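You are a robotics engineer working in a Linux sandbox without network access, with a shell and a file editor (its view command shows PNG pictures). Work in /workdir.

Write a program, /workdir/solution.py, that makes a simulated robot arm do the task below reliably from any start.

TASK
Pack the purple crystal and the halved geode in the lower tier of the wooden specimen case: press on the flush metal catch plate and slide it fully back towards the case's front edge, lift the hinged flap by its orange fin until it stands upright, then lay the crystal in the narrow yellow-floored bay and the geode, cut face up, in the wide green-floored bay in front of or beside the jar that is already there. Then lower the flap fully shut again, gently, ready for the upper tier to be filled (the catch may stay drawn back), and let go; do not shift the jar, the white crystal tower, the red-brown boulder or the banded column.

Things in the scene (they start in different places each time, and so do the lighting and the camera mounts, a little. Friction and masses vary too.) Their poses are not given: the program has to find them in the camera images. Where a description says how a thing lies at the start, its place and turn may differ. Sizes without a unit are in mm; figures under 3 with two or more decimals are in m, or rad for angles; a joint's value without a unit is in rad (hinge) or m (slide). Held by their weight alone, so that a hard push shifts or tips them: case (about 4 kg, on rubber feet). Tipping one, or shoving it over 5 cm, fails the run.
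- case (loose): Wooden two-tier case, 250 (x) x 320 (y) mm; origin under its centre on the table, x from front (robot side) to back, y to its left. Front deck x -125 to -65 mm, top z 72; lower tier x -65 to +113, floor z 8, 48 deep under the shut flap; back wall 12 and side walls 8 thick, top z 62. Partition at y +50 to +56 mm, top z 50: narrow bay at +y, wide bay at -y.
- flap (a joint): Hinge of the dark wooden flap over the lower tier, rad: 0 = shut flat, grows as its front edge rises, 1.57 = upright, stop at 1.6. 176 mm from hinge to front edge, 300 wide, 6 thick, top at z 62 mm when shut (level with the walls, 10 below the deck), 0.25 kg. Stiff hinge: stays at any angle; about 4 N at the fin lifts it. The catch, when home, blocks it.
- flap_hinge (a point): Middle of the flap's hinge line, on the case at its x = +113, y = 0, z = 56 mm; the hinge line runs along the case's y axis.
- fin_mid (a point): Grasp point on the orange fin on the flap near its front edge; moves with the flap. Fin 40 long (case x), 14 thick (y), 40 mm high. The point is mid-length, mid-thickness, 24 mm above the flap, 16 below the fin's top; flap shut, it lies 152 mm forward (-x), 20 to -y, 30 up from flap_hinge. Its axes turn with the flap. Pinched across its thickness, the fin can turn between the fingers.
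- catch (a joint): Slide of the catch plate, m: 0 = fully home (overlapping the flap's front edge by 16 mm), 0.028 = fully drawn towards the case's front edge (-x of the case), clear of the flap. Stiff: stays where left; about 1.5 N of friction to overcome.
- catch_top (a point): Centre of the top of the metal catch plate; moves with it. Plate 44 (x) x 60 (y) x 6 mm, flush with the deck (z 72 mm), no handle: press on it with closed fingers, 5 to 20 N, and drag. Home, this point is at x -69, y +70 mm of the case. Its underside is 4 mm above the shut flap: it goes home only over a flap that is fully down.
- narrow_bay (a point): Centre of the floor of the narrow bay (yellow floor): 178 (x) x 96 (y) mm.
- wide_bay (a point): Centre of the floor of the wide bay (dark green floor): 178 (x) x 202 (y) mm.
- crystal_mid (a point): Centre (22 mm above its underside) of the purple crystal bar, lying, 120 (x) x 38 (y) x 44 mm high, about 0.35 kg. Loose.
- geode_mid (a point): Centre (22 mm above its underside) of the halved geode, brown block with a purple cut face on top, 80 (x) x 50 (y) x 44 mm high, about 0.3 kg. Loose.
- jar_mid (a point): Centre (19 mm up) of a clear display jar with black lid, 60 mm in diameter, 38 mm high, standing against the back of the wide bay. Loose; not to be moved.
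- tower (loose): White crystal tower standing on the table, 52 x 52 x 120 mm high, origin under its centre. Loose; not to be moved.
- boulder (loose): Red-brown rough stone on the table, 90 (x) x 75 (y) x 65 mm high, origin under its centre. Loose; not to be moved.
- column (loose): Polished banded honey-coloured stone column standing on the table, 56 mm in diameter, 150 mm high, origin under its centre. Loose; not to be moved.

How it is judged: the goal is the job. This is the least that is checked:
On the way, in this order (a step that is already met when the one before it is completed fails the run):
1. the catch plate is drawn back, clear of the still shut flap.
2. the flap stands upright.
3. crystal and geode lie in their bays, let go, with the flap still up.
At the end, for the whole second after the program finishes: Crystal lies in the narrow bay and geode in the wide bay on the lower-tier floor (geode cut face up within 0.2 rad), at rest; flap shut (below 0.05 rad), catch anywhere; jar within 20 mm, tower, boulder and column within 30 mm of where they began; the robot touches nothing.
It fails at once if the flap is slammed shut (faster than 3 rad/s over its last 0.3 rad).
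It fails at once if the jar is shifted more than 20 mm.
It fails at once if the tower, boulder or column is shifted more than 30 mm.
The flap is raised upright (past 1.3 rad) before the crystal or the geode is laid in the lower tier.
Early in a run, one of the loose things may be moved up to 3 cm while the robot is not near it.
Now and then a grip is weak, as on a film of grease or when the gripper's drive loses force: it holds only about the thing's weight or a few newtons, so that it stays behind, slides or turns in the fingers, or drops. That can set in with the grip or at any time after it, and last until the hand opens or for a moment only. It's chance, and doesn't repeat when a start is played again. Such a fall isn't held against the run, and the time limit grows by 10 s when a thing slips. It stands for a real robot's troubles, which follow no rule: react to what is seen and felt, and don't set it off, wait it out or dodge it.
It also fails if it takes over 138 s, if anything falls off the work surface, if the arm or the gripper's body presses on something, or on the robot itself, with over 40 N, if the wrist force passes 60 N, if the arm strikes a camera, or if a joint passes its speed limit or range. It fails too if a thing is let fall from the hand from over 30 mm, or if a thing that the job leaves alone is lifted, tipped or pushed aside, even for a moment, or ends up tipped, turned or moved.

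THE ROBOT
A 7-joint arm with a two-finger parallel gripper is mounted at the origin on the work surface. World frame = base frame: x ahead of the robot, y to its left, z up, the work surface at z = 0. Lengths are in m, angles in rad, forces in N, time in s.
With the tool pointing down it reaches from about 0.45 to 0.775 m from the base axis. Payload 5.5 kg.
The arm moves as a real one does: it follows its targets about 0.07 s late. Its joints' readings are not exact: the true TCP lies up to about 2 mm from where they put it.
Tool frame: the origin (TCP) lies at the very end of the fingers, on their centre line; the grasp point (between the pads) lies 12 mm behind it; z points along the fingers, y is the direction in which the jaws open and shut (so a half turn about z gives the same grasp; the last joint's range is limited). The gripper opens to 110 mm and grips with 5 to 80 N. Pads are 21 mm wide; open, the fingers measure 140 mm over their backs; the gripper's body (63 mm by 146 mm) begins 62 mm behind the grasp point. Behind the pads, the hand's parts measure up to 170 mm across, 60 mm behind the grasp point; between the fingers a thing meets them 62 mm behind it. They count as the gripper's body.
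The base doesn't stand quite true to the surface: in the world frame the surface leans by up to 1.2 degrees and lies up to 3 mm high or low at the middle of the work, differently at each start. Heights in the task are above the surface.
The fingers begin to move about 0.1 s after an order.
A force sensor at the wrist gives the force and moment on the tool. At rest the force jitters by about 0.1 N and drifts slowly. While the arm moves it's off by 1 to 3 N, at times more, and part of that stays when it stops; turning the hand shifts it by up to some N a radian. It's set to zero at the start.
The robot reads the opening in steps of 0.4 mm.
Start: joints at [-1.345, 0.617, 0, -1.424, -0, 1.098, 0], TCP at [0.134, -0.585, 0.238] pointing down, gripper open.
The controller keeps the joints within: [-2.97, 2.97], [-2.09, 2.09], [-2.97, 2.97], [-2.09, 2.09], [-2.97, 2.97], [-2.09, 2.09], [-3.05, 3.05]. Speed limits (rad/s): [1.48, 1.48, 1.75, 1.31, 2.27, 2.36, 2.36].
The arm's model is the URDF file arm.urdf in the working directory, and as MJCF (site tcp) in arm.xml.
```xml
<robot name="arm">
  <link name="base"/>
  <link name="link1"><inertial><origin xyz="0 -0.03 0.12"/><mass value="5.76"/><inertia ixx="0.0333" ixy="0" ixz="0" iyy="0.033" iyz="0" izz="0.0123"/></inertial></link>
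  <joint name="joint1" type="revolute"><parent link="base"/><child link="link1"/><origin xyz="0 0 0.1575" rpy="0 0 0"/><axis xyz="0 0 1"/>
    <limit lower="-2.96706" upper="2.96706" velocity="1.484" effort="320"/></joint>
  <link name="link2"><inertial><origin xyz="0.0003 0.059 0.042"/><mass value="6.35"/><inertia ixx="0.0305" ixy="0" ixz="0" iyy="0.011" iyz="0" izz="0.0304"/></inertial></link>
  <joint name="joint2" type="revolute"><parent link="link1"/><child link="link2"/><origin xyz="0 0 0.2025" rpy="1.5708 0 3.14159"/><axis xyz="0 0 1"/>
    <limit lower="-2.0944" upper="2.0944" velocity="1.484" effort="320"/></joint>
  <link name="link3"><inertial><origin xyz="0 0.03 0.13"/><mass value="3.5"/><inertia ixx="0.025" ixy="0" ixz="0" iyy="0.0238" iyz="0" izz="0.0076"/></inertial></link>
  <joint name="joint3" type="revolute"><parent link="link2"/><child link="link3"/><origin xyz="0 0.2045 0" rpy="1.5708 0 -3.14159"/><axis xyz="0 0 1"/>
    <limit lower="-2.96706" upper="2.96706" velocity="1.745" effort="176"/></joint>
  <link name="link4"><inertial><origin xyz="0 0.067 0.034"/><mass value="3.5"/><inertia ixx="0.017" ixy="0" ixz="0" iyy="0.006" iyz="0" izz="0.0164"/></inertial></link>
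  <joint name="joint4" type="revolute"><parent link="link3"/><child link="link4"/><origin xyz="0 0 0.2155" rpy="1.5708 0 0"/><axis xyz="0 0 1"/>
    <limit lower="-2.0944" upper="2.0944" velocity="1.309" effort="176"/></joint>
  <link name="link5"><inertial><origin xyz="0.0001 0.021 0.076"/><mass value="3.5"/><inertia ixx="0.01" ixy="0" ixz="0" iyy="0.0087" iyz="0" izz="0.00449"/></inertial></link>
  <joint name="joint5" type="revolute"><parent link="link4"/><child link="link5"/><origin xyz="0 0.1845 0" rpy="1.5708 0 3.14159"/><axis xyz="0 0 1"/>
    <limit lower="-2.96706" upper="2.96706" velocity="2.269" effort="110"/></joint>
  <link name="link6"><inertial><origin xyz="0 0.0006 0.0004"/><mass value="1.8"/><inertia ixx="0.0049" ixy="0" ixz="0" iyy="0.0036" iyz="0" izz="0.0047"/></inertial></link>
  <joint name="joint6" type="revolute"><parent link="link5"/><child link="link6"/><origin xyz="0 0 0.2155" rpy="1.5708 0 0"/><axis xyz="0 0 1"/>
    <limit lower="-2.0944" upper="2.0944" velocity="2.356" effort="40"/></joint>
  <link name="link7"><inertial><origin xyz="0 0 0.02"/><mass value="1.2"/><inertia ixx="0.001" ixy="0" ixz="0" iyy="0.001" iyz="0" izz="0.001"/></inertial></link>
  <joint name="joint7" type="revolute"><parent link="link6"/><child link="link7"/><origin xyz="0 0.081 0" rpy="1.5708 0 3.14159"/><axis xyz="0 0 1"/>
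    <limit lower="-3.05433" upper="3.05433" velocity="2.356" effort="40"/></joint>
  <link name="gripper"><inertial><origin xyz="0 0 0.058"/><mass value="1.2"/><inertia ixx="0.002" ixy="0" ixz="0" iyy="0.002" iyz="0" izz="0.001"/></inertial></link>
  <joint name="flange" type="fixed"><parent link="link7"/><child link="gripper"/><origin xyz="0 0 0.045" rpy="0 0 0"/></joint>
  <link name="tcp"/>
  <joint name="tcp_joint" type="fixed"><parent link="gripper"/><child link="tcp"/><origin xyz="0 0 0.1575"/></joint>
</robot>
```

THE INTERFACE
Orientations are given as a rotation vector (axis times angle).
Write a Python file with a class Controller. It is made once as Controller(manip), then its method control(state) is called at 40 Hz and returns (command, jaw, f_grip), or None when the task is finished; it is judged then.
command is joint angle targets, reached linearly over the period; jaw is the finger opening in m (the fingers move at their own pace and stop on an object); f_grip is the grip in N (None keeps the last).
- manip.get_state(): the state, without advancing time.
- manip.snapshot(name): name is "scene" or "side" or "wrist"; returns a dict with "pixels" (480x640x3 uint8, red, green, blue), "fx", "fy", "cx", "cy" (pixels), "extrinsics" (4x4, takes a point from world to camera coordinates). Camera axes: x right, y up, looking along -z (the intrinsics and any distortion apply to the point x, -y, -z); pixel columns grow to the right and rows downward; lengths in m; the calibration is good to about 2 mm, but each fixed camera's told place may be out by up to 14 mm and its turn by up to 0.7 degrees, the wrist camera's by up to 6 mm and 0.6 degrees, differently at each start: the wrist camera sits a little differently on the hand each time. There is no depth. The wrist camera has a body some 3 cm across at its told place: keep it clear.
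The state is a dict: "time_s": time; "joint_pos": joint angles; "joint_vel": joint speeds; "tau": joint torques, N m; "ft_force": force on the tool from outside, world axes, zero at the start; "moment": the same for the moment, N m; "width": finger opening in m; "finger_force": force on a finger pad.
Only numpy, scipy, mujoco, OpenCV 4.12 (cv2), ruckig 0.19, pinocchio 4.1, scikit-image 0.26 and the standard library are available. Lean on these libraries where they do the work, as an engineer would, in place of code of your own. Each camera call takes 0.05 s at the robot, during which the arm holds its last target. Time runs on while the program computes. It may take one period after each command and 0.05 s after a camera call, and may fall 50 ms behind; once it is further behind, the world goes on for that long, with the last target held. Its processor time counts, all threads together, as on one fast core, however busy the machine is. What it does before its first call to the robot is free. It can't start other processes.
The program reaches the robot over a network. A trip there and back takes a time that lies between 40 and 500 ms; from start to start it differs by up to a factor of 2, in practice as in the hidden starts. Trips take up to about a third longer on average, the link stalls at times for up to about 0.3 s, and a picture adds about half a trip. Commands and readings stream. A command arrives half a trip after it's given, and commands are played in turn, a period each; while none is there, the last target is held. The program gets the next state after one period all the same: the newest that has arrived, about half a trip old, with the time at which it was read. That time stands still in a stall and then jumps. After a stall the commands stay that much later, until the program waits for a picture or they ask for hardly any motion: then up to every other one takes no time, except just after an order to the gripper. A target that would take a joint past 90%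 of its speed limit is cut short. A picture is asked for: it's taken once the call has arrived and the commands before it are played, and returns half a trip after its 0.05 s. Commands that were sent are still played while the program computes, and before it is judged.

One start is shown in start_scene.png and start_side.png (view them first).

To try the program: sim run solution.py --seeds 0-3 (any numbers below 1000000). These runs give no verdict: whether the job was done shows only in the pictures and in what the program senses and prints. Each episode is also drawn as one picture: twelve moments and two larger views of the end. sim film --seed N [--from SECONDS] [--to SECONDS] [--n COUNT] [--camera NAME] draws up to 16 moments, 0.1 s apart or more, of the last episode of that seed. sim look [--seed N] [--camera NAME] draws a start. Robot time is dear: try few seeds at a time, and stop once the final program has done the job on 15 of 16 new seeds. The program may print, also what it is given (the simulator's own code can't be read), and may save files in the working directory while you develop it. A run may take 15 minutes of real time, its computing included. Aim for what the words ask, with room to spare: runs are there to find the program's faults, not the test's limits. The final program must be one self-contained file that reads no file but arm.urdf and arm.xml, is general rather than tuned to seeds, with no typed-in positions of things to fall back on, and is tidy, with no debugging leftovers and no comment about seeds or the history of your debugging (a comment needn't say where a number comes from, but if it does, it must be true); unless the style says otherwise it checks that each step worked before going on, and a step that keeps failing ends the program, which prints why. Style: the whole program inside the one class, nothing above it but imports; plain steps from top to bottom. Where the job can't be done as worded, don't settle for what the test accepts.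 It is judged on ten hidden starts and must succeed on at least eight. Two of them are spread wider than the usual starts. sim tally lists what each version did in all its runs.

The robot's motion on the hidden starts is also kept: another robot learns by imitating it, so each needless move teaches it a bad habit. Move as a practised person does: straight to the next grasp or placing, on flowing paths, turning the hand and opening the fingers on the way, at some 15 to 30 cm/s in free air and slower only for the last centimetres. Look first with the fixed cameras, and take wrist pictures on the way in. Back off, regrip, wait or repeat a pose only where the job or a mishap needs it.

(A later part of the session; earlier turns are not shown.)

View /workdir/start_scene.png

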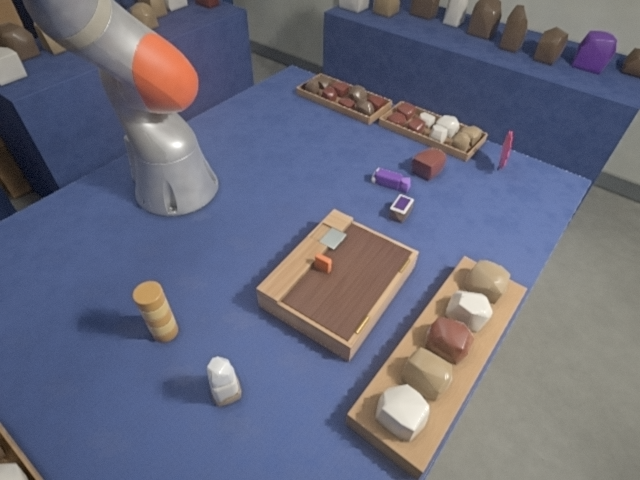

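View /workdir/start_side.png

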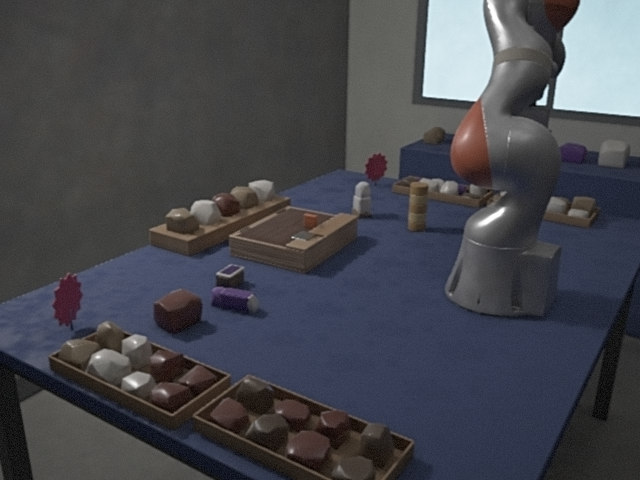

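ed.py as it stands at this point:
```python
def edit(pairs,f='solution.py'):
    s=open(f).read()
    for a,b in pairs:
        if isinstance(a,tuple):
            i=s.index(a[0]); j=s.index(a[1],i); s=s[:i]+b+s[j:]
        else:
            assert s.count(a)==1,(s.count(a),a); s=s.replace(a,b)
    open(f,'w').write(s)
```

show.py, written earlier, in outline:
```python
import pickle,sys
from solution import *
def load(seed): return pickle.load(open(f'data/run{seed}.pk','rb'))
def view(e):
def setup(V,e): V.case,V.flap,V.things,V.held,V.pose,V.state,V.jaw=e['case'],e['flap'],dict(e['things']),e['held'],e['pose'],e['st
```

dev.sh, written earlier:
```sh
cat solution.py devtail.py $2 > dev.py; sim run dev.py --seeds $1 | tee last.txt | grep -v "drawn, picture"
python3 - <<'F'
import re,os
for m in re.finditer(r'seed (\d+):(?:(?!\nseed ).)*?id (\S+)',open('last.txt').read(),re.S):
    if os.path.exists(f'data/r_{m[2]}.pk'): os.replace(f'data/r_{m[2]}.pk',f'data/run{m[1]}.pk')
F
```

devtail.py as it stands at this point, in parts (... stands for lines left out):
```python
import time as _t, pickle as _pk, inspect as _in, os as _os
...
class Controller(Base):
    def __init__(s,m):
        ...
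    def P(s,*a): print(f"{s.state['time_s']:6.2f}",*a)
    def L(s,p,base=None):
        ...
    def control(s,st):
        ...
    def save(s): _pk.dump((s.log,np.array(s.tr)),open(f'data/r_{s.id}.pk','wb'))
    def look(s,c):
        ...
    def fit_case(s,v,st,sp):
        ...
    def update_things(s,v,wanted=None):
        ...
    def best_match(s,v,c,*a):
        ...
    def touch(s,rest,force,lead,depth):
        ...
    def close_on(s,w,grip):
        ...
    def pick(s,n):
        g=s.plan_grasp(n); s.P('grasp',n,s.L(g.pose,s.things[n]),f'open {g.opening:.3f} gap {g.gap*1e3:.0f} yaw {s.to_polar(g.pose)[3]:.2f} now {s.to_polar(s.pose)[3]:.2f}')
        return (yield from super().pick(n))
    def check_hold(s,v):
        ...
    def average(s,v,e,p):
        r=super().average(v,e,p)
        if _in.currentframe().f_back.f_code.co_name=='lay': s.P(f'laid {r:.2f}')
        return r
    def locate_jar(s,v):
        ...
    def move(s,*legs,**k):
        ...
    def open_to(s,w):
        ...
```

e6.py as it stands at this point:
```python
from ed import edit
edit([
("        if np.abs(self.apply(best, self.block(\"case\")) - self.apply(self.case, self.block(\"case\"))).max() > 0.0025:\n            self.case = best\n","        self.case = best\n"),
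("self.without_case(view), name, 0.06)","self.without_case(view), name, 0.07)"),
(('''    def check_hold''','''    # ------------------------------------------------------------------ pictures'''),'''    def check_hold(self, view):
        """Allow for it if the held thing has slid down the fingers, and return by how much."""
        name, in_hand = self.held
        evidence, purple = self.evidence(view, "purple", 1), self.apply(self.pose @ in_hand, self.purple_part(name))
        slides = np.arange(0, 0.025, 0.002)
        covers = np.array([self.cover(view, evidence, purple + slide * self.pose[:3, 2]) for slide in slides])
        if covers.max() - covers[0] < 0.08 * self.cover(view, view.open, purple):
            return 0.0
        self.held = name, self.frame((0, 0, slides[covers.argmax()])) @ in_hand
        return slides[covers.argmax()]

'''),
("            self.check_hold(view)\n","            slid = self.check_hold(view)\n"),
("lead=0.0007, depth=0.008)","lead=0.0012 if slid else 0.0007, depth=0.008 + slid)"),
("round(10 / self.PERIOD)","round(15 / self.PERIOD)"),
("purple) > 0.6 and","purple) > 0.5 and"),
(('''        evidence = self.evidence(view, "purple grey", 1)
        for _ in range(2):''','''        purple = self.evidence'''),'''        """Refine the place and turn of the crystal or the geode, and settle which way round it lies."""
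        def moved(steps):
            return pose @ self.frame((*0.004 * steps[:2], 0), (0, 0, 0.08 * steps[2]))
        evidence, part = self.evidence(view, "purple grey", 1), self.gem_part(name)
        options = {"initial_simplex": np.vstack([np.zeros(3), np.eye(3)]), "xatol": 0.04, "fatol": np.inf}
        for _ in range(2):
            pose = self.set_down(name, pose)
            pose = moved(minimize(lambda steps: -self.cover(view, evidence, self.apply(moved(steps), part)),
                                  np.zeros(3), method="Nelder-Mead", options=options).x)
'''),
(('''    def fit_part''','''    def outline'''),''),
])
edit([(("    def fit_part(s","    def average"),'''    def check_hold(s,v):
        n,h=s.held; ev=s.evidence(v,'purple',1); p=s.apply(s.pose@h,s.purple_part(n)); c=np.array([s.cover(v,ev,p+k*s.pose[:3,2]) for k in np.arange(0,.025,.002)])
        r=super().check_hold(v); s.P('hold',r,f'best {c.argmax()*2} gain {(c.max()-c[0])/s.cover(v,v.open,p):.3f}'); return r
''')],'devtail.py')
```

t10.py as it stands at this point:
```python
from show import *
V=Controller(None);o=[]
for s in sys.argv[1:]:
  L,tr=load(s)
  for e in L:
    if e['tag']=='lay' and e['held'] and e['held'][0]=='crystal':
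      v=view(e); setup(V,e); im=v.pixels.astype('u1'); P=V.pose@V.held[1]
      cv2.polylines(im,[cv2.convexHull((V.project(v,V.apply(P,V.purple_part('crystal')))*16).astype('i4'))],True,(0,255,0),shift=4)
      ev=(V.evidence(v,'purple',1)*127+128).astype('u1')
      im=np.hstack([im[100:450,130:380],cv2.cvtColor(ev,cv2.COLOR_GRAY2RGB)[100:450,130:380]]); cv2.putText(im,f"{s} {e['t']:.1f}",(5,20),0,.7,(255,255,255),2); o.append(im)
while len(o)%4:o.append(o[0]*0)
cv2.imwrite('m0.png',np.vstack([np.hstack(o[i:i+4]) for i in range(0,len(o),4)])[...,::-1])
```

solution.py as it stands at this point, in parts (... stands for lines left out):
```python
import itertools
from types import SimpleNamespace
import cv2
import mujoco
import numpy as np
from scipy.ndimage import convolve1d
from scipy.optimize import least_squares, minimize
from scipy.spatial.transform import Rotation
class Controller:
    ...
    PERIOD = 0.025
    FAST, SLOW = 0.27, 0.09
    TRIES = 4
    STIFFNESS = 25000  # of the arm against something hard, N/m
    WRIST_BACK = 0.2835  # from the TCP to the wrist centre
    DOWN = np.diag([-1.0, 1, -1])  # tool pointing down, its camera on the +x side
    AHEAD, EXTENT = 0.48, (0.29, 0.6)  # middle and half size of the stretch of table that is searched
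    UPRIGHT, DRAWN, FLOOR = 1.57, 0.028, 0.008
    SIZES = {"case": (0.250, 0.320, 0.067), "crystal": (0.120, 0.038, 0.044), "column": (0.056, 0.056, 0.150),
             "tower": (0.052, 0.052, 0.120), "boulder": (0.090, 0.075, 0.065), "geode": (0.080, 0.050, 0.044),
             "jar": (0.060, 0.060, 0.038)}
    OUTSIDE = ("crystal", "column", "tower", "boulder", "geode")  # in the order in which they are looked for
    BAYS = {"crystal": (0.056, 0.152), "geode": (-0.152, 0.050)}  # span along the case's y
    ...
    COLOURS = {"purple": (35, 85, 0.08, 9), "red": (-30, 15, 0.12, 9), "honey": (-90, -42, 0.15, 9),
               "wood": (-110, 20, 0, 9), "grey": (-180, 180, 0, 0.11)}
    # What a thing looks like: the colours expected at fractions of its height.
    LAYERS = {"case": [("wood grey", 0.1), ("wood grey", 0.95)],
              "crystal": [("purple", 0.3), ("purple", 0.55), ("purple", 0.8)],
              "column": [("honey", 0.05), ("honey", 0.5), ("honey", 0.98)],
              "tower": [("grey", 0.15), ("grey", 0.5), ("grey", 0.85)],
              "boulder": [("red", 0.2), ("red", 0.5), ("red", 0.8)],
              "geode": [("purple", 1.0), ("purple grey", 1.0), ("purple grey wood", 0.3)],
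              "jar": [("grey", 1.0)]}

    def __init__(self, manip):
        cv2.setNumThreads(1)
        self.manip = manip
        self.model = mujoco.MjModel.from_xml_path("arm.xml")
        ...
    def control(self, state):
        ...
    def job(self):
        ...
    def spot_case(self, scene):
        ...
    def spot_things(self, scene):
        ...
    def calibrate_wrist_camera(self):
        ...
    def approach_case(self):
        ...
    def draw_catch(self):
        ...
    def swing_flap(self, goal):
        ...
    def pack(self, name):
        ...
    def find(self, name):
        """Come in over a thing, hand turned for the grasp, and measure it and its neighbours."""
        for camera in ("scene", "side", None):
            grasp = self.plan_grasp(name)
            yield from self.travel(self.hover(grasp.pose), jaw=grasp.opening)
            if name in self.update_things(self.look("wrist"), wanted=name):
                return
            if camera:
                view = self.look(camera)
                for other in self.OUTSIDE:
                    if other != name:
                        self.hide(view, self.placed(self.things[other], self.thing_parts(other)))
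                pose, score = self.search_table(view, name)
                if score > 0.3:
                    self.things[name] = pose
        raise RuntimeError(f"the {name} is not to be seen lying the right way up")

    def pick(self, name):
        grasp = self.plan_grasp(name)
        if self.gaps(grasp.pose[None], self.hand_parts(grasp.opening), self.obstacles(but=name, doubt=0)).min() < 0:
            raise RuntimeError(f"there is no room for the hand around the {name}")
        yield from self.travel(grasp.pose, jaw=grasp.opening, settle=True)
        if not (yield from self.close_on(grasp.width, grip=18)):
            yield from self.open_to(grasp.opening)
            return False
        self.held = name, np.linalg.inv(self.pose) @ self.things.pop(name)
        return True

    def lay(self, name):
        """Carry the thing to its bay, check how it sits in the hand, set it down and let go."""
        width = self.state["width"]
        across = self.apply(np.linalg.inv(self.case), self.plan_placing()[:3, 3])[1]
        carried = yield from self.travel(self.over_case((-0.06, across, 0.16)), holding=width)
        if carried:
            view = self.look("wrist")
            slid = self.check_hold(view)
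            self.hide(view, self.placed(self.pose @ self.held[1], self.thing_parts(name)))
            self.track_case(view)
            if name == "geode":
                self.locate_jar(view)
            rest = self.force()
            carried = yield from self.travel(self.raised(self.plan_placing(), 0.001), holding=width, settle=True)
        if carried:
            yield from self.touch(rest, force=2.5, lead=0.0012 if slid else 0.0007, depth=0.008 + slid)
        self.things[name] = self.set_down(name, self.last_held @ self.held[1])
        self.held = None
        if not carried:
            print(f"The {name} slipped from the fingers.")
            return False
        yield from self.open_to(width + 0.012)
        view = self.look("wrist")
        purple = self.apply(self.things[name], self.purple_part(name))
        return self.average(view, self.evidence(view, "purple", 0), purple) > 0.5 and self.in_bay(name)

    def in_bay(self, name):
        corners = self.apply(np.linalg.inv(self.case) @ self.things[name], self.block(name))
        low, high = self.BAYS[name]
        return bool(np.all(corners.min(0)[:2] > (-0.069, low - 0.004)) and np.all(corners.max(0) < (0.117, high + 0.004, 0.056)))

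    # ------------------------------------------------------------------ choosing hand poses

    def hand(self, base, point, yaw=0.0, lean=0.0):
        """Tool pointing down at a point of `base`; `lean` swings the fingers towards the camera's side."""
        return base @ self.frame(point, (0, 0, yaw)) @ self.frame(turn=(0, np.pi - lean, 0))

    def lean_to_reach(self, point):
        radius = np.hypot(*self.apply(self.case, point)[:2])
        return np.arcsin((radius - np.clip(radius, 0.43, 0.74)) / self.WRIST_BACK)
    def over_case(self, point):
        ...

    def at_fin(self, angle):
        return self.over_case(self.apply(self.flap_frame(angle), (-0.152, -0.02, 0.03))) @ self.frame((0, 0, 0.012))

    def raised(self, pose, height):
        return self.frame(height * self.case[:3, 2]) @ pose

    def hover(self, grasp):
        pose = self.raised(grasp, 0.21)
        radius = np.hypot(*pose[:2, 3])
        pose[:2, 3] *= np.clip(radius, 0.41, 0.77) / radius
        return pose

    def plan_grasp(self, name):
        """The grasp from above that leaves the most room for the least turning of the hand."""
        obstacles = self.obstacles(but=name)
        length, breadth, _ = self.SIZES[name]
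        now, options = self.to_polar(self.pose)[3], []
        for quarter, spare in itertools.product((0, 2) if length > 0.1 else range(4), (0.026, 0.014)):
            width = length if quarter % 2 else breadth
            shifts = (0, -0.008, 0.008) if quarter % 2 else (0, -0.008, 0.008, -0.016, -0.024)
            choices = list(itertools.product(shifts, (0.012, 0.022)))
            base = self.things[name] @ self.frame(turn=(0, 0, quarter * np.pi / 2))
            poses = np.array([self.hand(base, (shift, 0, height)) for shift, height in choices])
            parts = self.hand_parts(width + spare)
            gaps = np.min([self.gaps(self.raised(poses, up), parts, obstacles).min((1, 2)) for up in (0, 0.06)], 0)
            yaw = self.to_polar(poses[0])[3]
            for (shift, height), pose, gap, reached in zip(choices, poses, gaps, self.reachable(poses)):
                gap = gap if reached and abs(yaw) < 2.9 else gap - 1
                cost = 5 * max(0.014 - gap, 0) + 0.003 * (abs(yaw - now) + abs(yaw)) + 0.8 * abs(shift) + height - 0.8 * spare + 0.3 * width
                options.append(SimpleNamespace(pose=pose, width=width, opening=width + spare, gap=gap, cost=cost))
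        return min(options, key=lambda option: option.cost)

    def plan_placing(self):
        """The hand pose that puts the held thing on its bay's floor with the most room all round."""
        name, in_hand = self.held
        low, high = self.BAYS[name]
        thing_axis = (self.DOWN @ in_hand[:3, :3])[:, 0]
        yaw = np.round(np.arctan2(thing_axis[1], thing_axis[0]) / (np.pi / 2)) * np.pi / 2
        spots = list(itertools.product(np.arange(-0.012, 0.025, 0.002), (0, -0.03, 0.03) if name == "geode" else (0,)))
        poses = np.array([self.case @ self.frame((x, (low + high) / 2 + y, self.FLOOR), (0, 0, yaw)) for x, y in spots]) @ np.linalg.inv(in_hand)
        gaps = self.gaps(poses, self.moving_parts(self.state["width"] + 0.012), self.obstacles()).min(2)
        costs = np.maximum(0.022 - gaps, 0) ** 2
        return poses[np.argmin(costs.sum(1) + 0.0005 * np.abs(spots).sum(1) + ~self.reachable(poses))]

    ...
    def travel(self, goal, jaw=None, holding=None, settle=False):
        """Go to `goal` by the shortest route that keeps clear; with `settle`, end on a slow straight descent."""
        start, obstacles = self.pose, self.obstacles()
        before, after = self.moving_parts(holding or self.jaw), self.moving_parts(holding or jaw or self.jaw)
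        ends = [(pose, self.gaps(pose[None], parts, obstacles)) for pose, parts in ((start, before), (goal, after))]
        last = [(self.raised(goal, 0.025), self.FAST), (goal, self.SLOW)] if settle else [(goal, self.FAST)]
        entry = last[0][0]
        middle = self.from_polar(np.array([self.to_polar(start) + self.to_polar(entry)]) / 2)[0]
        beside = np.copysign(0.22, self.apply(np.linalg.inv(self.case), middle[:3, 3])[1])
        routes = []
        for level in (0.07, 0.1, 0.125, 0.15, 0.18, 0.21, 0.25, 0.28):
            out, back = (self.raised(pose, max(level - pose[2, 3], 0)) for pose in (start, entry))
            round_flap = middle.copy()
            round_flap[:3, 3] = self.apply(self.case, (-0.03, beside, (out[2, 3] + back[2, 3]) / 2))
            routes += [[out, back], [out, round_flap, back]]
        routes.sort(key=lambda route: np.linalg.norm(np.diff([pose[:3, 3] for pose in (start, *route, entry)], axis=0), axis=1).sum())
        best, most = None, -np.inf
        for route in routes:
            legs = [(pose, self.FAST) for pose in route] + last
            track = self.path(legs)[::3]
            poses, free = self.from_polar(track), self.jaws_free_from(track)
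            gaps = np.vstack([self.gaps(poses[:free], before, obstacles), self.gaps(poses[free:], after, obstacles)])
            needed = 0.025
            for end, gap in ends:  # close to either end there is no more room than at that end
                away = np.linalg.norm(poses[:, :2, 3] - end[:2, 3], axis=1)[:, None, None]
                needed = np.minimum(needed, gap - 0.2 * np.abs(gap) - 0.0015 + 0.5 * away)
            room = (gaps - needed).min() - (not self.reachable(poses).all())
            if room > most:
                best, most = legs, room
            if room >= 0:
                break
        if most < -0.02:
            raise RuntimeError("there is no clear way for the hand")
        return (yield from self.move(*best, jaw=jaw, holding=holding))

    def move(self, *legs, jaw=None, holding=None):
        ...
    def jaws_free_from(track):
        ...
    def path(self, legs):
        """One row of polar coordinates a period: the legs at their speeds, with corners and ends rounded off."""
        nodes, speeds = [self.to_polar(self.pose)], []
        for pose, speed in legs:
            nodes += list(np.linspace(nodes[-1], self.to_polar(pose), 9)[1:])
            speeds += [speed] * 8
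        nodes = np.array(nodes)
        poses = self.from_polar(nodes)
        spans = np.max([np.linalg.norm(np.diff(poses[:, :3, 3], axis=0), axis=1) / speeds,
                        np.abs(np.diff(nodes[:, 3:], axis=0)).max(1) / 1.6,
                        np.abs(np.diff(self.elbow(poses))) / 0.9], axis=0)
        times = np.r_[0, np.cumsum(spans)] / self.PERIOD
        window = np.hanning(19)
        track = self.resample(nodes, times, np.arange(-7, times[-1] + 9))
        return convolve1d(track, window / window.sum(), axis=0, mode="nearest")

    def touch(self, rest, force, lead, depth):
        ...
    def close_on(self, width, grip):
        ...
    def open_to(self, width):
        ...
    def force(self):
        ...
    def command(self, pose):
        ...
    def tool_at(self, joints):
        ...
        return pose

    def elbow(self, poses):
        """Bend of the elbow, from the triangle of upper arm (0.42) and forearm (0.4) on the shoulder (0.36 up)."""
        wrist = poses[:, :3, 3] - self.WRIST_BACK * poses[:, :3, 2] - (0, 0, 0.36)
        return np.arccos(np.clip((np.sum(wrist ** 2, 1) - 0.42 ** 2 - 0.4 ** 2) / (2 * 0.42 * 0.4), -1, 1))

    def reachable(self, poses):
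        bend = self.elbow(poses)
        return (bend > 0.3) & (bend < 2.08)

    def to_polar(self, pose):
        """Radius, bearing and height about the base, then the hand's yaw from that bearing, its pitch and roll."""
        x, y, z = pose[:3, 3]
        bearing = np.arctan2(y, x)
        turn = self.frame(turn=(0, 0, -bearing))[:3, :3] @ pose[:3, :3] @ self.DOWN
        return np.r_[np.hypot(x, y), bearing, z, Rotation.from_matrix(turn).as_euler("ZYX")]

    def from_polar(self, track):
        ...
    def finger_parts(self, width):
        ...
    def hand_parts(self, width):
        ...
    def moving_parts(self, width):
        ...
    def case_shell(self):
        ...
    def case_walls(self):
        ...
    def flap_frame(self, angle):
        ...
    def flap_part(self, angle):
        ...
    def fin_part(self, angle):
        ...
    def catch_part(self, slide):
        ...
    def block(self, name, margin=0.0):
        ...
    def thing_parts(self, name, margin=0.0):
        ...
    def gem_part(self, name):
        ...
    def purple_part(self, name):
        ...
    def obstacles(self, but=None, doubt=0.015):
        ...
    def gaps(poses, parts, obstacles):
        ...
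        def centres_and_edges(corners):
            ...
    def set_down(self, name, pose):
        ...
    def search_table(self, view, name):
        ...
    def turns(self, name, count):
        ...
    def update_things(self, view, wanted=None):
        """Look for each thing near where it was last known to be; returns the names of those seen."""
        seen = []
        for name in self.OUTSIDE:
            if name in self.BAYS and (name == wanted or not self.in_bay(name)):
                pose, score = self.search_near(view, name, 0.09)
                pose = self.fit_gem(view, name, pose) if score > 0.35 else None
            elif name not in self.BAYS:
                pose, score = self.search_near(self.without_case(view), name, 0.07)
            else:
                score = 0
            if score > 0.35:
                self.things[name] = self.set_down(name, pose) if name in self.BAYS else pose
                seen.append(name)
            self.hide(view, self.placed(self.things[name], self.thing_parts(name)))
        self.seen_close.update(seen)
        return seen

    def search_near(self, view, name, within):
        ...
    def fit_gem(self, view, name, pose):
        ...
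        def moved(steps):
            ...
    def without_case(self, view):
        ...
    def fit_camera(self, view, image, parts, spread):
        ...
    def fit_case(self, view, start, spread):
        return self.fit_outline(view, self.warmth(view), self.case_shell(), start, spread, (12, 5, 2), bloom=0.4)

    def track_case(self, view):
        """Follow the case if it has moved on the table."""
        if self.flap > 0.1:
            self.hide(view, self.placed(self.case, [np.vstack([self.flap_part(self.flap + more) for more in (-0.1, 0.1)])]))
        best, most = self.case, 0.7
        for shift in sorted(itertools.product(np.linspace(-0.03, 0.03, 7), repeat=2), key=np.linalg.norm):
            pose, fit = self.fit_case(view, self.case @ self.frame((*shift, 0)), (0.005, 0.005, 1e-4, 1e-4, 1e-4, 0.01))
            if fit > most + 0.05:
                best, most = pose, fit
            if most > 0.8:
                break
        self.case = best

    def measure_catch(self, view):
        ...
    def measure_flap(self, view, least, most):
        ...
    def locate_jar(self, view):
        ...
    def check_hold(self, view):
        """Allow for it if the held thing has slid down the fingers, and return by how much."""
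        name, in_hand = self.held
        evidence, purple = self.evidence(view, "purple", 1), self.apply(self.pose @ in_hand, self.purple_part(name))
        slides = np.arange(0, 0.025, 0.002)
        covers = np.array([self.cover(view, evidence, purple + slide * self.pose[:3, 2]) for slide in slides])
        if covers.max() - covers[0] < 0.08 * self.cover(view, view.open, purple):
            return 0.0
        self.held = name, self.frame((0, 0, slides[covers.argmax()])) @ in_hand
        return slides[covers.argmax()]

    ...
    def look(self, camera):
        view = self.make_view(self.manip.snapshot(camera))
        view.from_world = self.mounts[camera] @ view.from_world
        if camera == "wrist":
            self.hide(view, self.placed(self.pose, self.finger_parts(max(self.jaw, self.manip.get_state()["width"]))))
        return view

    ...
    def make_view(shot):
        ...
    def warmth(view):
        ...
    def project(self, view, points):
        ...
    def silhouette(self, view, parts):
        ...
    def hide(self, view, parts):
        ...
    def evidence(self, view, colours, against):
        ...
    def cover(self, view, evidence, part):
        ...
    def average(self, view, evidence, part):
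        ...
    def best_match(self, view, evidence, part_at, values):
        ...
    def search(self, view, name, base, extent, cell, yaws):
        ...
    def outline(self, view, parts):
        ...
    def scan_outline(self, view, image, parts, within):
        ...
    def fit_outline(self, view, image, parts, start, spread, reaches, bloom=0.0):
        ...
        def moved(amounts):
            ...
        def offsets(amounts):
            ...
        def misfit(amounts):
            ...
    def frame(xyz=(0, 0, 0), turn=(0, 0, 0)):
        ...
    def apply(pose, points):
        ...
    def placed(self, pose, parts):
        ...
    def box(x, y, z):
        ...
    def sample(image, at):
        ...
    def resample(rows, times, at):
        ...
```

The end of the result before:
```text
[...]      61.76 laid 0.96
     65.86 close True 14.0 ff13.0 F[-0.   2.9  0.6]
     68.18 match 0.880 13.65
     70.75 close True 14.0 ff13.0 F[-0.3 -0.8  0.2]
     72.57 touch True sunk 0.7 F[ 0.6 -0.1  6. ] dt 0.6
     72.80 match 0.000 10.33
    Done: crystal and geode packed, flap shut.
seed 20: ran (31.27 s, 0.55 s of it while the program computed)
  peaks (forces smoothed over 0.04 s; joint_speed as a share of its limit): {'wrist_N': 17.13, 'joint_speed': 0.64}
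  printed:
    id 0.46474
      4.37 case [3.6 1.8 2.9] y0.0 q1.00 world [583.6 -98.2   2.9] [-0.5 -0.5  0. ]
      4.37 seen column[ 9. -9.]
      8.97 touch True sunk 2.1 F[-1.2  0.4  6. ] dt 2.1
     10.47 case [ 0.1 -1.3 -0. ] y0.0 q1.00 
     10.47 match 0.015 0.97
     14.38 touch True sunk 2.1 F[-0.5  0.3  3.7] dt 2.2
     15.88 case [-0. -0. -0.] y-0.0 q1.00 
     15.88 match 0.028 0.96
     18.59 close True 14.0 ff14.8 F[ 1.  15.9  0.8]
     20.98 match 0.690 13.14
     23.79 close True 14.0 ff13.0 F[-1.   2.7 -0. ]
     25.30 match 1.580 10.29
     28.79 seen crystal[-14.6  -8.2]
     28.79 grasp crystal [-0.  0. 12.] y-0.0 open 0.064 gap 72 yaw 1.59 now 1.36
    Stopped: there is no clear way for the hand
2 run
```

```bash
cd /workdir; cat > e7.py <<'E'
from ed import edit
edit([
("self.travel(self.hover(grasp.pose), jaw","self.travel(self.raised(grasp.pose, 0.21), jaw"),
(("    def hover(","    def plan_grasp"),'''    def within_reach(self, pose):
        """The pose, tipped about the TCP if the wrist would otherwise be too near the base or too far from it."""
        wrist = pose[:2, 3] - self.WRIST_BACK * pose[:2, 2]
        radius = np.hypot(*wrist)
        tilt = (radius - np.clip(radius, 0.423, 0.77)) / self.WRIST_BACK
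        tipped = self.frame(turn=np.array([wrist[1], -wrist[0], 0]) / radius * tilt) @ pose
        tipped[:3, 3] = pose[:3, 3]
        return tipped

'''),
(("            poses = np.array([self.hand(base, (shift","        return min(options"),'''            poses = [self.hand(base, (shift, 0, height)) for shift, height in choices]
            tipped, parts = np.array([self.within_reach(pose) for pose in poses]), self.hand_parts(width + spare)
            gaps = np.min([self.gaps(self.raised(tipped, up), parts, obstacles).min((1, 2)) for up in (0, 0.06)], 0)
            yaw = self.to_polar(poses[0])[3]
            for (shift, height), pose, gap in zip(choices, poses, gaps):
                cost = 5 * max(0.014 - gap, 0) + 0.003 * (abs(yaw - now) + abs(yaw)) + (abs(yaw) > 2.9)
                cost += 0.8 * abs(shift) + height - 0.8 * spare + 0.3 * width
                options.append(SimpleNamespace(pose=pose, width=width, opening=width + spare, cost=cost))
'''),
("self.gaps(grasp.pose[None], self.hand_parts","self.gaps(self.within_reach(grasp.pose)[None], self.hand_parts"),
("np.linalg.inv(self.pose) @ self.things.pop(name)","np.linalg.inv(grasp.pose) @ self.things.pop(name)"),
(" + ~self.reachable(poses))]",")]"),
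("((start, before), (goal, after))","((start, before), (self.within_reach(goal), after))"),
(" - (not self.reachable(poses).all())",""),
("self.to_polar(pose), 9)","self.to_polar(self.within_reach(pose)), 9)"),
(("    def reachable(","    def to_polar"),""),
])
edit([("gap {g.gap*1e3:.0f}","gap {s.gaps(s.within_reach(g.pose)[None],s.hand_parts(g.opening),s.obstacles(but=n,doubt=0)).min()*1e3:.0f} r {np.hypot(*g.pose[:2,3]):.3f}")],'devtail.py')
E
python3 e7.py; cat > mis2.py <<'E'

Dev=Controller
class Controller(Dev):
    # staged: crystal set down leaning on the partition, geode set down leaning on the outer wall
    done=set()
    def once(s,k):
        if k in s.done: return False
        s.done.add(k); return True
    def lay(s,n):
        if not s.once(n): return (yield from super().lay(n))
        w=s.state['width']
        T=s.case@(s.frame((-.015,.015,.0505),(0,0,1.4)) if n=='crystal' else s.frame((-.055,-.08,.0725),(0,0,0.1)))
        ps=[T@s.frame(turn=(0,0,a))@np.linalg.inv(s.held[1]) for a in(0,np.pi)]; p=min(ps,key=lambda p:abs(s.to_polar(p)[3]))
        yield from s.travel(p,holding=w,settle=True); yield from s.open_to(w+.012); yield from s.open_to(w+.012); yield from s.open_to(w+.012)
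        s.things[n]=s.set_down(n,s.frame((.02,.02,0))@s.pose@s.held[1]); s.held=None
        yield from s.move((s.raised(s.pose,.06),.2))
        return False
E
bash dev.sh 20; bash dev.sh 21 mis2.py
```

```text
seed 20: ran (51.07 s, 0.27 s of it while the program computed)
  peaks (forces smoothed over 0.04 s; joint_speed as a share of its limit): {'wrist_N': 32.83, 'joint_speed': 0.69}
  printed:
    id 0.46474
      4.29 case [3.6 1.7 2.9] y0.0 q1.00 world [583.6 -98.3   2.9] [-0.5 -0.5  0. ]
      4.29 seen column[ 9. -9.]
      8.93 touch True sunk 2.1 F[-1.6  0.3  6.9] dt 2.2
     10.72 case [ 0.  -1.4 -0. ] y0.0 q1.00 
     10.72 match 0.028 0.97
     13.39 close True 14.0 ff13.0 F[-0.9  2.2  0.8]
     15.57 match 1.590 10.74
     19.09 seen crystal[-14.3  -7.8]
     19.09 grasp crystal [ 0.  0. 12.] y-0.0 open 0.064 gap 67 r 0.415 yaw 1.58 now 1.36
     22.12 close True 38.6 ff17.5 F[-0.7 -0.6  2.3]
     24.33 hold 0.0 best 0 gain 0.000
     24.33 case [-0.4 -0.2  0. ] y-0.1 q1.00 
     27.61 touch True sunk 1.5 F[-0.7 -0.1  3.9] dt 1.1
     27.84 laid 0.92
     31.01 seen tower[-9.  6.] boulder[-2.9 -0.9] geode[-5.5  6.1]
     31.01 grasp geode [ 0. -0. 12.] y-180.0 open 0.076 gap 19 r 0.646 yaw 2.15 now 2.18
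     34.03 close True 49.8 ff17.9 F[ 0.9 -1.  -0.2]
     37.23 hold 0.0 best 0 gain 0.000
     37.23 case [1.1 0.3 0. ] y0.0 q1.00 
     37.23 jar [  75. -105.    8.] y-0.0
     40.20 touch True sunk -0.5 F[-8.5  2.5 33.3] dt 0.8
     40.48 laid 0.94
     44.63 close True 16.8 ff10.3 F[ 0.3  8.7 -0.7]
     47.59 touch True sunk -0.4 F[-1.2 -6.7 17.4] dt 1.0
     47.83 match 0.000 10.17
    Done: crystal and geode packed, flap shut.
1 run
seed 21: ran (55.83 s, 0.62 s of it while the program computed)
  peaks (forces smoothed over 0.04 s; joint_speed as a share of its limit): {'wrist_N': 12.88, 'joint_speed': 0.67}
  printed:
    id 0.45256
      4.79 case [ 7.2 -8.  -0.9] y-0.4 q1.00 world [596.2  71.2  -0.9] [-0.7  1.  -7.2]
      4.79 seen crystal[-1.6  3.8]
      8.49 touch True sunk 1.5 F[-1.2 -0.6  5.3] dt 1.5
     10.25 case [-0.2 -0.3  0. ] y-0.0 q1.00 
     10.25 match 0.028 0.95
     12.87 close True 14.0 ff13.0 F[ 0.6  6.  -0.8]
     15.07 match 1.580 8.66
     18.66 seen crystal[-4.4 -1.3] tower[ 6. -6.]
     18.66 grasp crystal [-16.   0.  12.] y-180.0 open 0.064 gap 18 r 0.560 yaw -1.13 now -1.11
     21.51 close True 37.9 ff18.0 F[-1.3 -1.1  1.2]
     26.48 seen crystal[-27.5 -51.7]
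     26.48 grasp crystal [ 8.  0. 12.] y-180.0 open 0.052 gap 6 r 0.583 yaw 1.10 now 1.12
     29.43 close True 37.9 ff18.2 F[ 2.  -0.6 -0.6]
     31.20 hold 0.0 best 2 gain 0.004
     31.20 case [-0.3  0.1  0. ] y-0.0 q1.00 
     33.98 touch True sunk 1.3 F[0.4 0.6 2.9] dt 0.9
     34.17 laid 0.80
     36.45 seen tower[-3. -6.] geode[19.  -2.2]
     36.45 grasp geode [ 0.  0. 12.] y-180.0 open 0.076 gap 38 r 0.699 yaw -0.56 now -0.53
     39.34 close True 49.8 ff18.0 F[-0.2 -0.1  0.4]
     44.11 seen
     48.10 seen
     53.69 seen column[ 6. -3.]
    Stopped: the geode is not to be seen lying the right way up
1 run
```

```bash
cd /workdir; python3 show.py 21 20 60
```

View /workdir/m0.png

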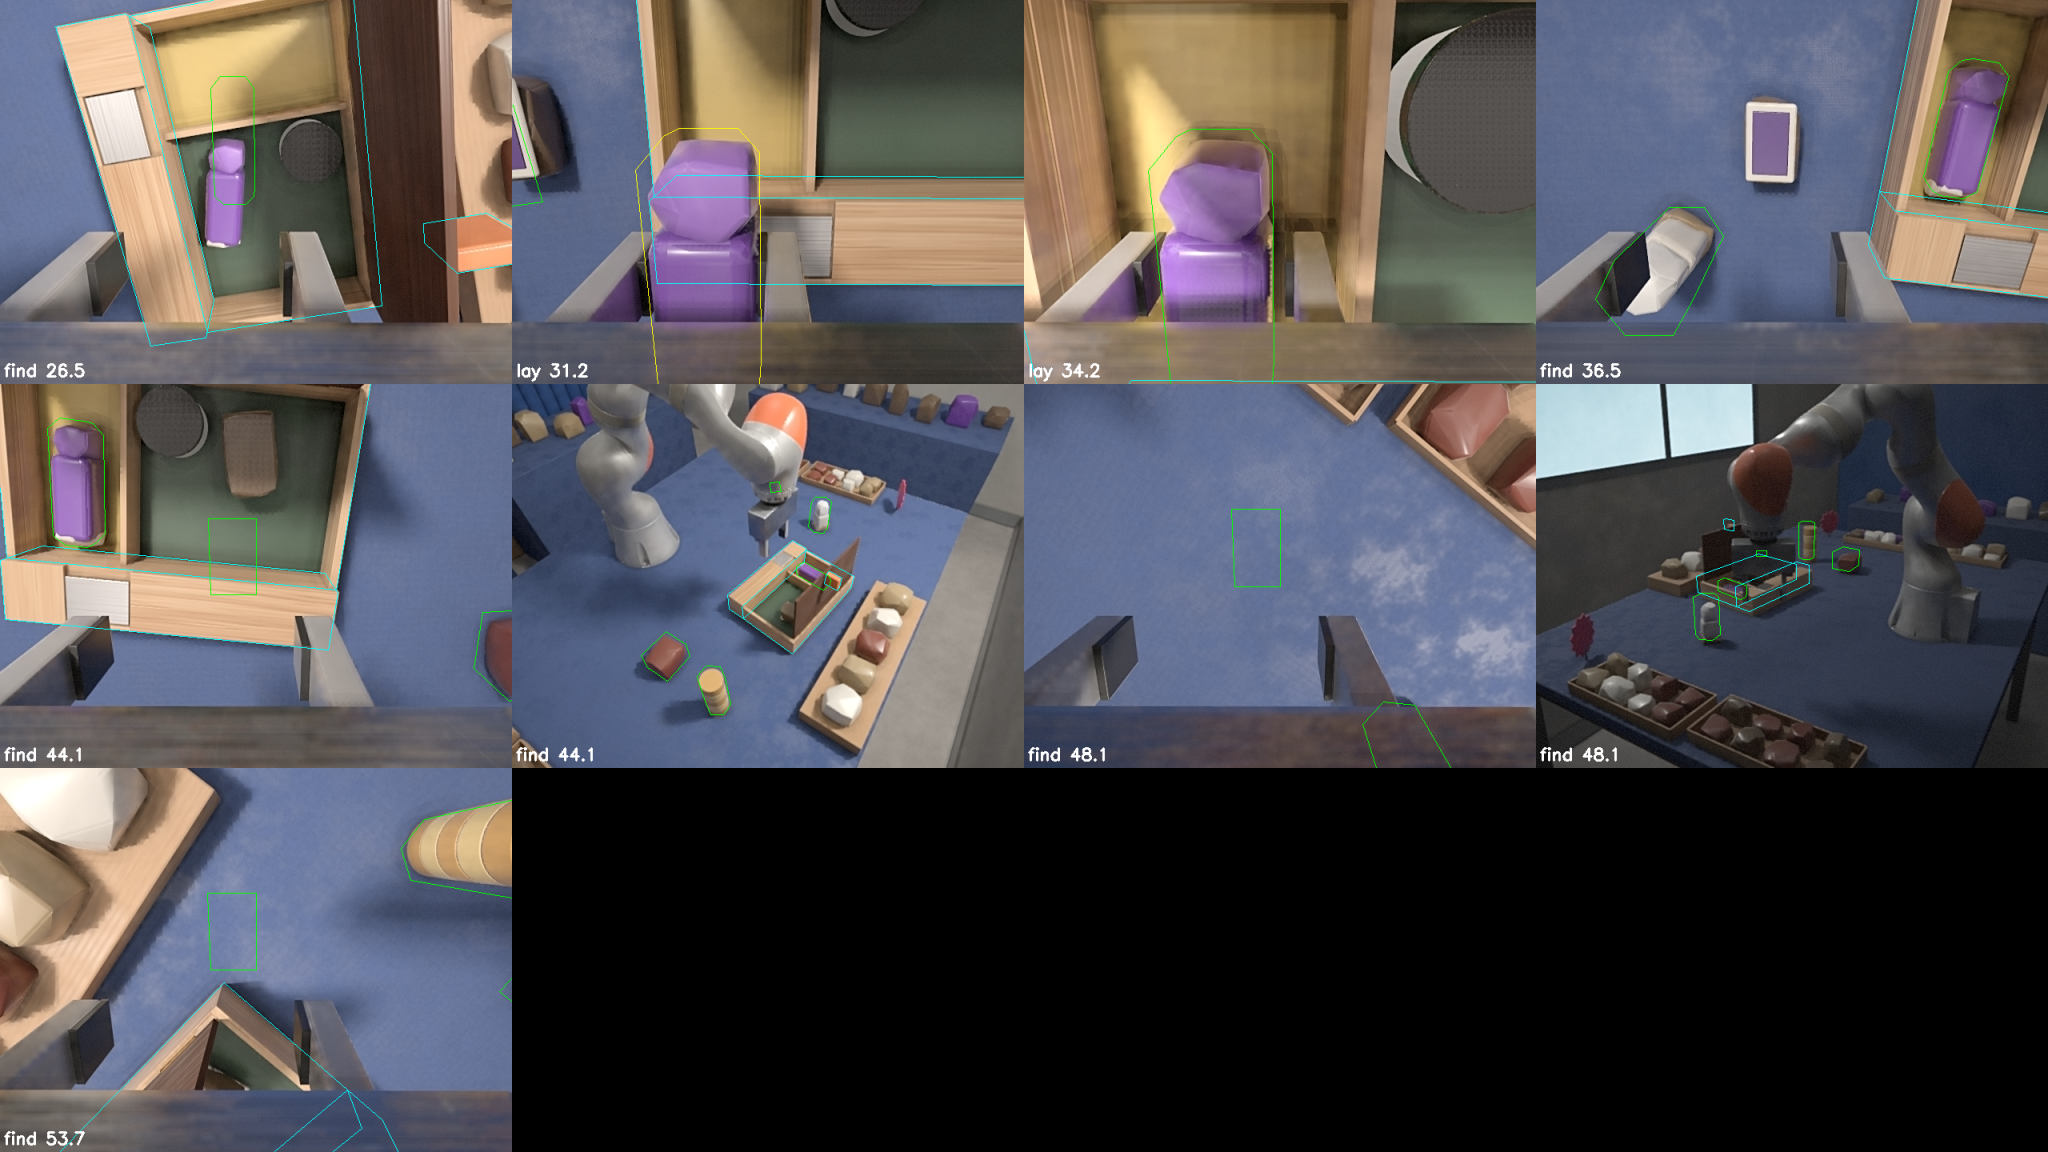

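```bash
cd /workdir; cat > e8.py <<'E'
from ed import edit
edit([
('''"geode": [("purple", 1.0), ("purple grey", 1.0),''','''"geode": [("purple", 1.0), ("purple", 1.0), ("purple grey", 1.0),'''),
(("    def lay(self, name):","    def in_bay"),'''    def lay(self, name):
        """Carry the thing to its bay, set it down and let go; False if it does not then lie there."""
        width = self.state["width"]
        carried = yield from self.carry_to_bay(name, width)
        self.things[name] = self.set_down(name, self.last_held @ self.held[1])
        self.held = None
        if not carried:
            print(f"The {name} slipped from the fingers.")
            return False
        yield from self.open_to(width + 0.012)
        view = self.look("wrist")
        purple = self.apply(self.things[name], self.purple_part(name))
        return self.average(view, self.evidence(view, "purple", 0), purple) > 0.5 and self.in_bay(name)

    def carry_to_bay(self, name, width):
        """Stop once above the bay to check the hold, the case and the jar; False if the thing is lost."""
        if not (yield from self.travel(self.raised(self.plan_placing(), 0.1), holding=width)):
            return False
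        view = self.look("wrist")
        slid = self.check_hold(view)
        if self.track_case(view) > 0.004:  # the case has moved: draw back until its front edge shows too
            back = self.frame(-0.06 * self.case[:3, 0]) @ self.raised(self.pose, 0.05)
            if not (yield from self.travel(back, holding=width)):
                return False
            self.track_case(self.look("wrist"))
        elif name == "geode":
            self.locate_jar(view)
        rest = self.force()
        self.grip = 11  # a lighter grip gives way if the floor comes early
        if not (yield from self.travel(self.raised(self.plan_placing(), 0.0015), holding=width, settle=True)):
            return False
        yield from self.touch(rest, force=2.5, lead=0.001, depth=0.008 + slid)
        return True

'''),
('''        return self.fit_outline(view, self.warmth(view), self.case_shell()''','''        warmth = self.warmth(view)
        near_table = cv2.dilate(np.uint8(warmth < -12), np.ones((27, 27), np.uint8))
        view = SimpleNamespace(**{**vars(view), "open": view.open * near_table})
        return self.fit_outline(view, warmth, self.case_shell()'''),
('''"""Follow the case if it has moved on the table."""''','''"""Follow the case if it has moved on the table, and return by how much."""'''),
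("        self.case = best\n","        moved, self.case = np.linalg.norm(best[:3, 3] - self.case[:3, 3]), best\n        return moved\n"),
("        self.held = name, self.frame((0, 0, slides","        self.held = name, self.frame((0, 0, slides"),
('''            self.hide(view, self.placed(self.pose, self.finger_parts(max(self.jaw, self.manip.get_state()["width"]))))
''','''            self.hide(view, self.placed(self.pose, self.finger_parts(max(self.jaw, self.manip.get_state()["width"]))))
'''),
('''        if self.flap > 0.1:
''','''        if self.held:
            self.hide(view, self.placed(self.pose @ self.held[1], self.thing_parts(self.held[0])))
        if self.flap > 0.1:
'''),
("                if score > 0.3:\n","                if score > self.SEEN:\n"),
("if score > 0.35 else None","if score > self.SEEN else None"),
("            if score > 0.35:\n","            if score > self.SEEN:\n"),
("    TRIES = 4\n","    TRIES = 4\n    SEEN = 0.36  # the least score of a search that counts as a sighting\n"),
])
E
python3 e8.py; sed -i "s/co_name=='lay'/co_name=='lay'/" devtail.py; sed -i "s/e\['tag'\]=='lay' and e\['held'\]/e['held']/" t1[012].py; python3 - <<'E'
from show import *
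np.set_printoptions(precision=1,suppress=True)
V=Controller(None)
for s in (0,2,3,5,9,12,13,15,16,20):
    L,_=load(s); e=L[1]; v=view(e); setup(V,e); C=L[2]['case']; p,q=V.fit_case(v,C@V.frame((.004,-.004,.003),(0,0,.02)),(0.02, 0.02, 0.006, 0.01, 0.01, 0.05)); print(s,(np.linalg.inv(C)@p)[:3,3]*1e3,q)
E
time (for s in $(seq 100 147); do sim look --seed $s >/dev/null; done); bash dev.sh 18,19,22,23
```

```text
0 [-0.1  0.  -0.7] 1.0
2 [-0. -0. -0.] 1.0
3 [ 0. -0.  0.] 1.0
5 [-0. -0. -0.] 1.0
9 [-0.  0. -0.] 1.0
12 [0. 0. 0.] 1.0
13 [-0. -0. -0.] 1.0
15 [-0. -0. -0.] 1.0
16 [-0.  0.  0.] 1.0
20 [0. 0. 0.] 1.0
seed 18: ran (46.83 s, 0.53 s of it while the program computed)
  peaks (forces smoothed over 0.04 s; joint_speed as a share of its limit): {'wrist_N': 22.75, 'joint_speed': 0.69}
  printed:
    id 0.42942
      4.69 case [-6.6 -2.6  1.5] y-0.4 q1.00 world [523.1  78.2   1.5] [ 0.2 -0.7 -7.3]
      4.69 seen crystal[ 0.7 -1.8] tower[-3. -3.]
      8.44 touch True sunk 1.4 F[-1.8 -0.5 10.1] dt 1.3
     10.23 case [ 0.3 -0.6 -0. ] y-0.0 q1.00 
     10.23 match 0.028 0.98
     12.68 close True 14.0 ff13.0 F[ 0.4  8.4 -1.2]
     14.88 match 1.580 11.85
     17.73 seen crystal[ 0.9 -1.6] geode[17.2  0.2]
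     17.73 grasp crystal [ 0.  0. 12.] y-180.0 open 0.064 gap 53 r 0.497 yaw 1.26 now 1.29
     20.52 close True 37.9 ff18.0 F[ 2.4 -0.7 -1.6]
     23.16 hold 0.0 best 4 gain 0.006
     23.16 case [0.  0.6 0. ] y-0.0 q1.00 
     25.55 touch True sunk 1.3 F[-1.1 -1.2  9.3] dt 0.8
     25.77 laid 0.91
     29.45 seen geode[-0.6 -2.2]
     29.45 grasp geode [-0.  0. 12.] y-0.0 open 0.076 gap 222 r 0.665 yaw -1.05 now -1.02
     32.38 close True 49.8 ff18.0 F[ 0.5 -0.   0.7]
     34.71 hold 0.0 best 0 gain 0.000
     34.71 case [ 0.2 -0.1  0. ] y0.1 q1.00 
     34.71 jar [ 75. -42.   8.] y-0.0
     37.23 touch True sunk 1.9 F[-1.7  0.1  5.8] dt 0.8
     37.45 laid 0.97
     41.27 close True 14.0 ff13.0 F[ 0.4  0.7 -0.3]
     43.66 touch True sunk 0.5 F[ 2.7 -1.5  8.5] dt 0.4
     43.86 match 0.000 12.16
    Done: crystal and geode packed, flap shut.
seed 19: ran (42.33 s, 0.53 s of it while the program computed)
  peaks (forces smoothed over 0.04 s; joint_speed as a share of its limit): {'wrist_N': 26.53, 'joint_speed': 0.68}
  printed:
    id 0.41826
      4.26 case [17.6 -3.6 -1.3] y-0.9 q1.00 world [497.1  34.3  -1.3] [ 0.5 -0.6 -7.8]
      4.26 seen tower[-3.  3.]
      7.03 touch True sunk 1.0 F[-0.3  0.1  3. ] dt 0.6
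      8.80 case [-0.4 -0.8  0.1] y0.0 q1.00 
      8.80 match 0.028 0.99
     11.01 close True 14.0 ff13.0 F[ 0.6 12.  -0.1]
     13.20 match 1.570 12.81
     16.14 seen crystal[-4.1  7.8] geode[-30.1   7.4]
     16.14 grasp crystal [ 0.  0. 12.] y180.0 open 0.064 gap 29 r 0.615 yaw -0.87 now -0.90
     18.73 close True 37.9 ff17.9 F[-0.1  0.1 -0.2]
     20.78 hold 0.0 best 2 gain 0.004
     20.78 case [-0.   0.3  0. ] y-0.0 q1.00 
     23.20 touch True sunk 2.8 F[-2.  -1.2  8.9] dt 1.0
     23.43 laid 0.94
     25.47 seen geode[ 1.3 -0.5]
     25.47 grasp geode [ 0.  0. 12.] y-0.0 open 0.076 gap 18 r 0.684 yaw -0.89 now -0.89
     28.06 close True 49.8 ff18.0 F[-2.4 -0.1  2.8]
     30.64 hold 0.0 best 0 gain 0.000
     30.64 case [ 0.7  0.2 -0. ] y-0.0 q1.00 
     30.64 jar [ 75. -24.   8.] y-0.0
     33.10 touch True sunk 2.9 F[-3.8 -0.5 16.5] dt 1.0
     33.33 laid 0.94
     36.85 close True 14.0 ff13.0 F[-0.6 -0.1 -0. ]
     39.42 touch True sunk 0.9 F[ 0.5 -5.1  9.9] dt 0.6
     39.64 match 0.000 8.94
    Done: crystal and geode packed, flap shut.
seed 22: ran (43.2 s, 0.53 s of it while the program computed)
  peaks (forces smoothed over 0.04 s; joint_speed as a share of its limit): {'wrist_N': 23.77, 'joint_speed': 0.69}
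  printed:
    id 0.41775
      4.17 case [16.5 -2.1 -2.4] y-1.0 q1.00 world [566.6  -1.1  -2.4] [-0.4  0.4  2.5]
      4.17 seen crystal[-3.8 -6.8] column[ 6. -0.]
      7.38 touch True sunk 1.3 F[-1.5 -0.1 10.5] dt 1.3
      9.21 case [-0.4 -0.2  0. ] y0.0 q1.00 
      9.21 match 0.028 0.97
     11.31 close True 14.0 ff13.0 F[-0.1  1.8  0.6]
     13.53 match 1.580 10.79
     16.19 seen crystal[-7.3 11.7] column[ 0. -3.]
     16.19 grasp crystal [ 0.  0. 12.] y-0.0 open 0.064 gap 71 r 0.651 yaw -0.65 now -0.77
     18.74 close True 37.9 ff18.0 F[ 0.  -0.3 -0.2]
     21.32 hold 0.0 best 0 gain 0.000
     21.32 case [0.  0.5 0. ] y-0.0 q1.00 
     23.41 touch True sunk 1.3 F[-2.4 -1.1  9.2] dt 0.6
     23.63 laid 0.92
     26.04 seen tower[-15.  12.] boulder[  4.6 -14.3] geode[ 0.3 -0.2]
     26.04 grasp geode [ 8.  0. 12.] y-0.0 open 0.076 gap 13 r 0.621 yaw -1.57 now -1.60
     28.53 close True 49.8 ff18.0 F[-1.8 -1.   1.4]
     31.48 hold 0.0 best 0 gain 0.000
     31.48 case [ 0.6 -0.1  0. ] y0.1 q1.00 
     31.48 jar [75. 12.  8.] y0.0
     34.04 touch True sunk 3.2 F[-1.2  0.3  5.2] dt 1.1
     34.25 laid 0.96
     37.92 close True 14.0 ff13.0 F[-0.   1.8  0.7]
     40.17 touch True sunk 0.0 F[ 2.5 -0.3  6.6] dt 0.3
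     40.27 match 0.000 10.94
    Done: crystal and geode packed, flap shut.
seed 23: ran (54.23 s, 0.57 s of it while the program computed)
  peaks (forces smoothed over 0.04 s; joint_speed as a share of its limit): {'wrist_N': 23.2, 'joint_speed': 0.68}
  printed:
    id 0.39474
      4.20 case [  7.7 -10.3   3.6] y-0.0 q1.00 world [526.4 -81.1   3.6] [-0.6 -0.1 -6.9]
      4.20 seen column[-3. -6.]
      8.57 touch True sunk 2.0 F[-1.6  0.1  7.9] dt 2.2
     10.39 case [ 0.3 -0.8 -0. ] y-0.0 q1.00 
     10.39 match 0.028 0.94
     12.97 close True 14.0 ff13.0 F[-0.6  1.8  0.1]
     15.18 match 1.570 11.05
     19.18 seen crystal[-8.5  3.8] tower[-6.  9.]
     19.18 grasp crystal [ 0. -0. 12.] y-0.0 open 0.064 gap 14 r 0.672 yaw 1.96 now 1.80
     22.12 close True 38.3 ff17.8 F[-0.4 -0.6  0.1]
     23.23 LOST [-102.4  533.1   43.6] y-17.7
    The crystal slipped from the fingers.
     23.98 seen crystal[ 1.3 -0.6] tower[0. 0.]
     23.98 grasp crystal [-0.  0. 12.] y-0.0 open 0.064 gap 15 r 0.672 yaw 1.96 now 1.95
     26.94 close True 37.9 ff18.0 F[-1.2 -0.7  0.2]
     29.62 hold 0.0 best 0 gain 0.000
     29.62 case [-0.   0.3  0. ] y0.1 q1.00 
     32.27 touch True sunk 1.6 F[-0.6  0.3  3. ] dt 0.9
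     32.50 laid 0.92
     35.64 seen geode[-15.4  -9.5]
     35.64 grasp geode [ 0. -0. 12.] y-180.0 open 0.076 gap 43 r 0.623 yaw 0.17 now 0.28
     38.58 close True 49.8 ff18.1 F[-2.7 -3.7  0.5]
     40.21 hold 0.0 best 0 gain 0.000
     40.21 case [0.8 0.1 0. ] y-0.0 q1.00 
     40.21 jar [75. -6.  8.] y-0.0
     43.68 touch True sunk 2.3 F[-2.8  1.6 14. ] dt 1.4
     43.90 laid 0.98
     47.83 close True 14.0 ff13.0 F[-2.4 -6.9  0.5]
     50.90 touch True sunk 1.2 F[ 0.4 -6.6  7. ] dt 1.1
     51.12 match 0.000 11.08
    Done: crystal and geode packed, flap shut.
4 run

real	1m32.610s
user	0m1.630s
sys	0m0.602s
```

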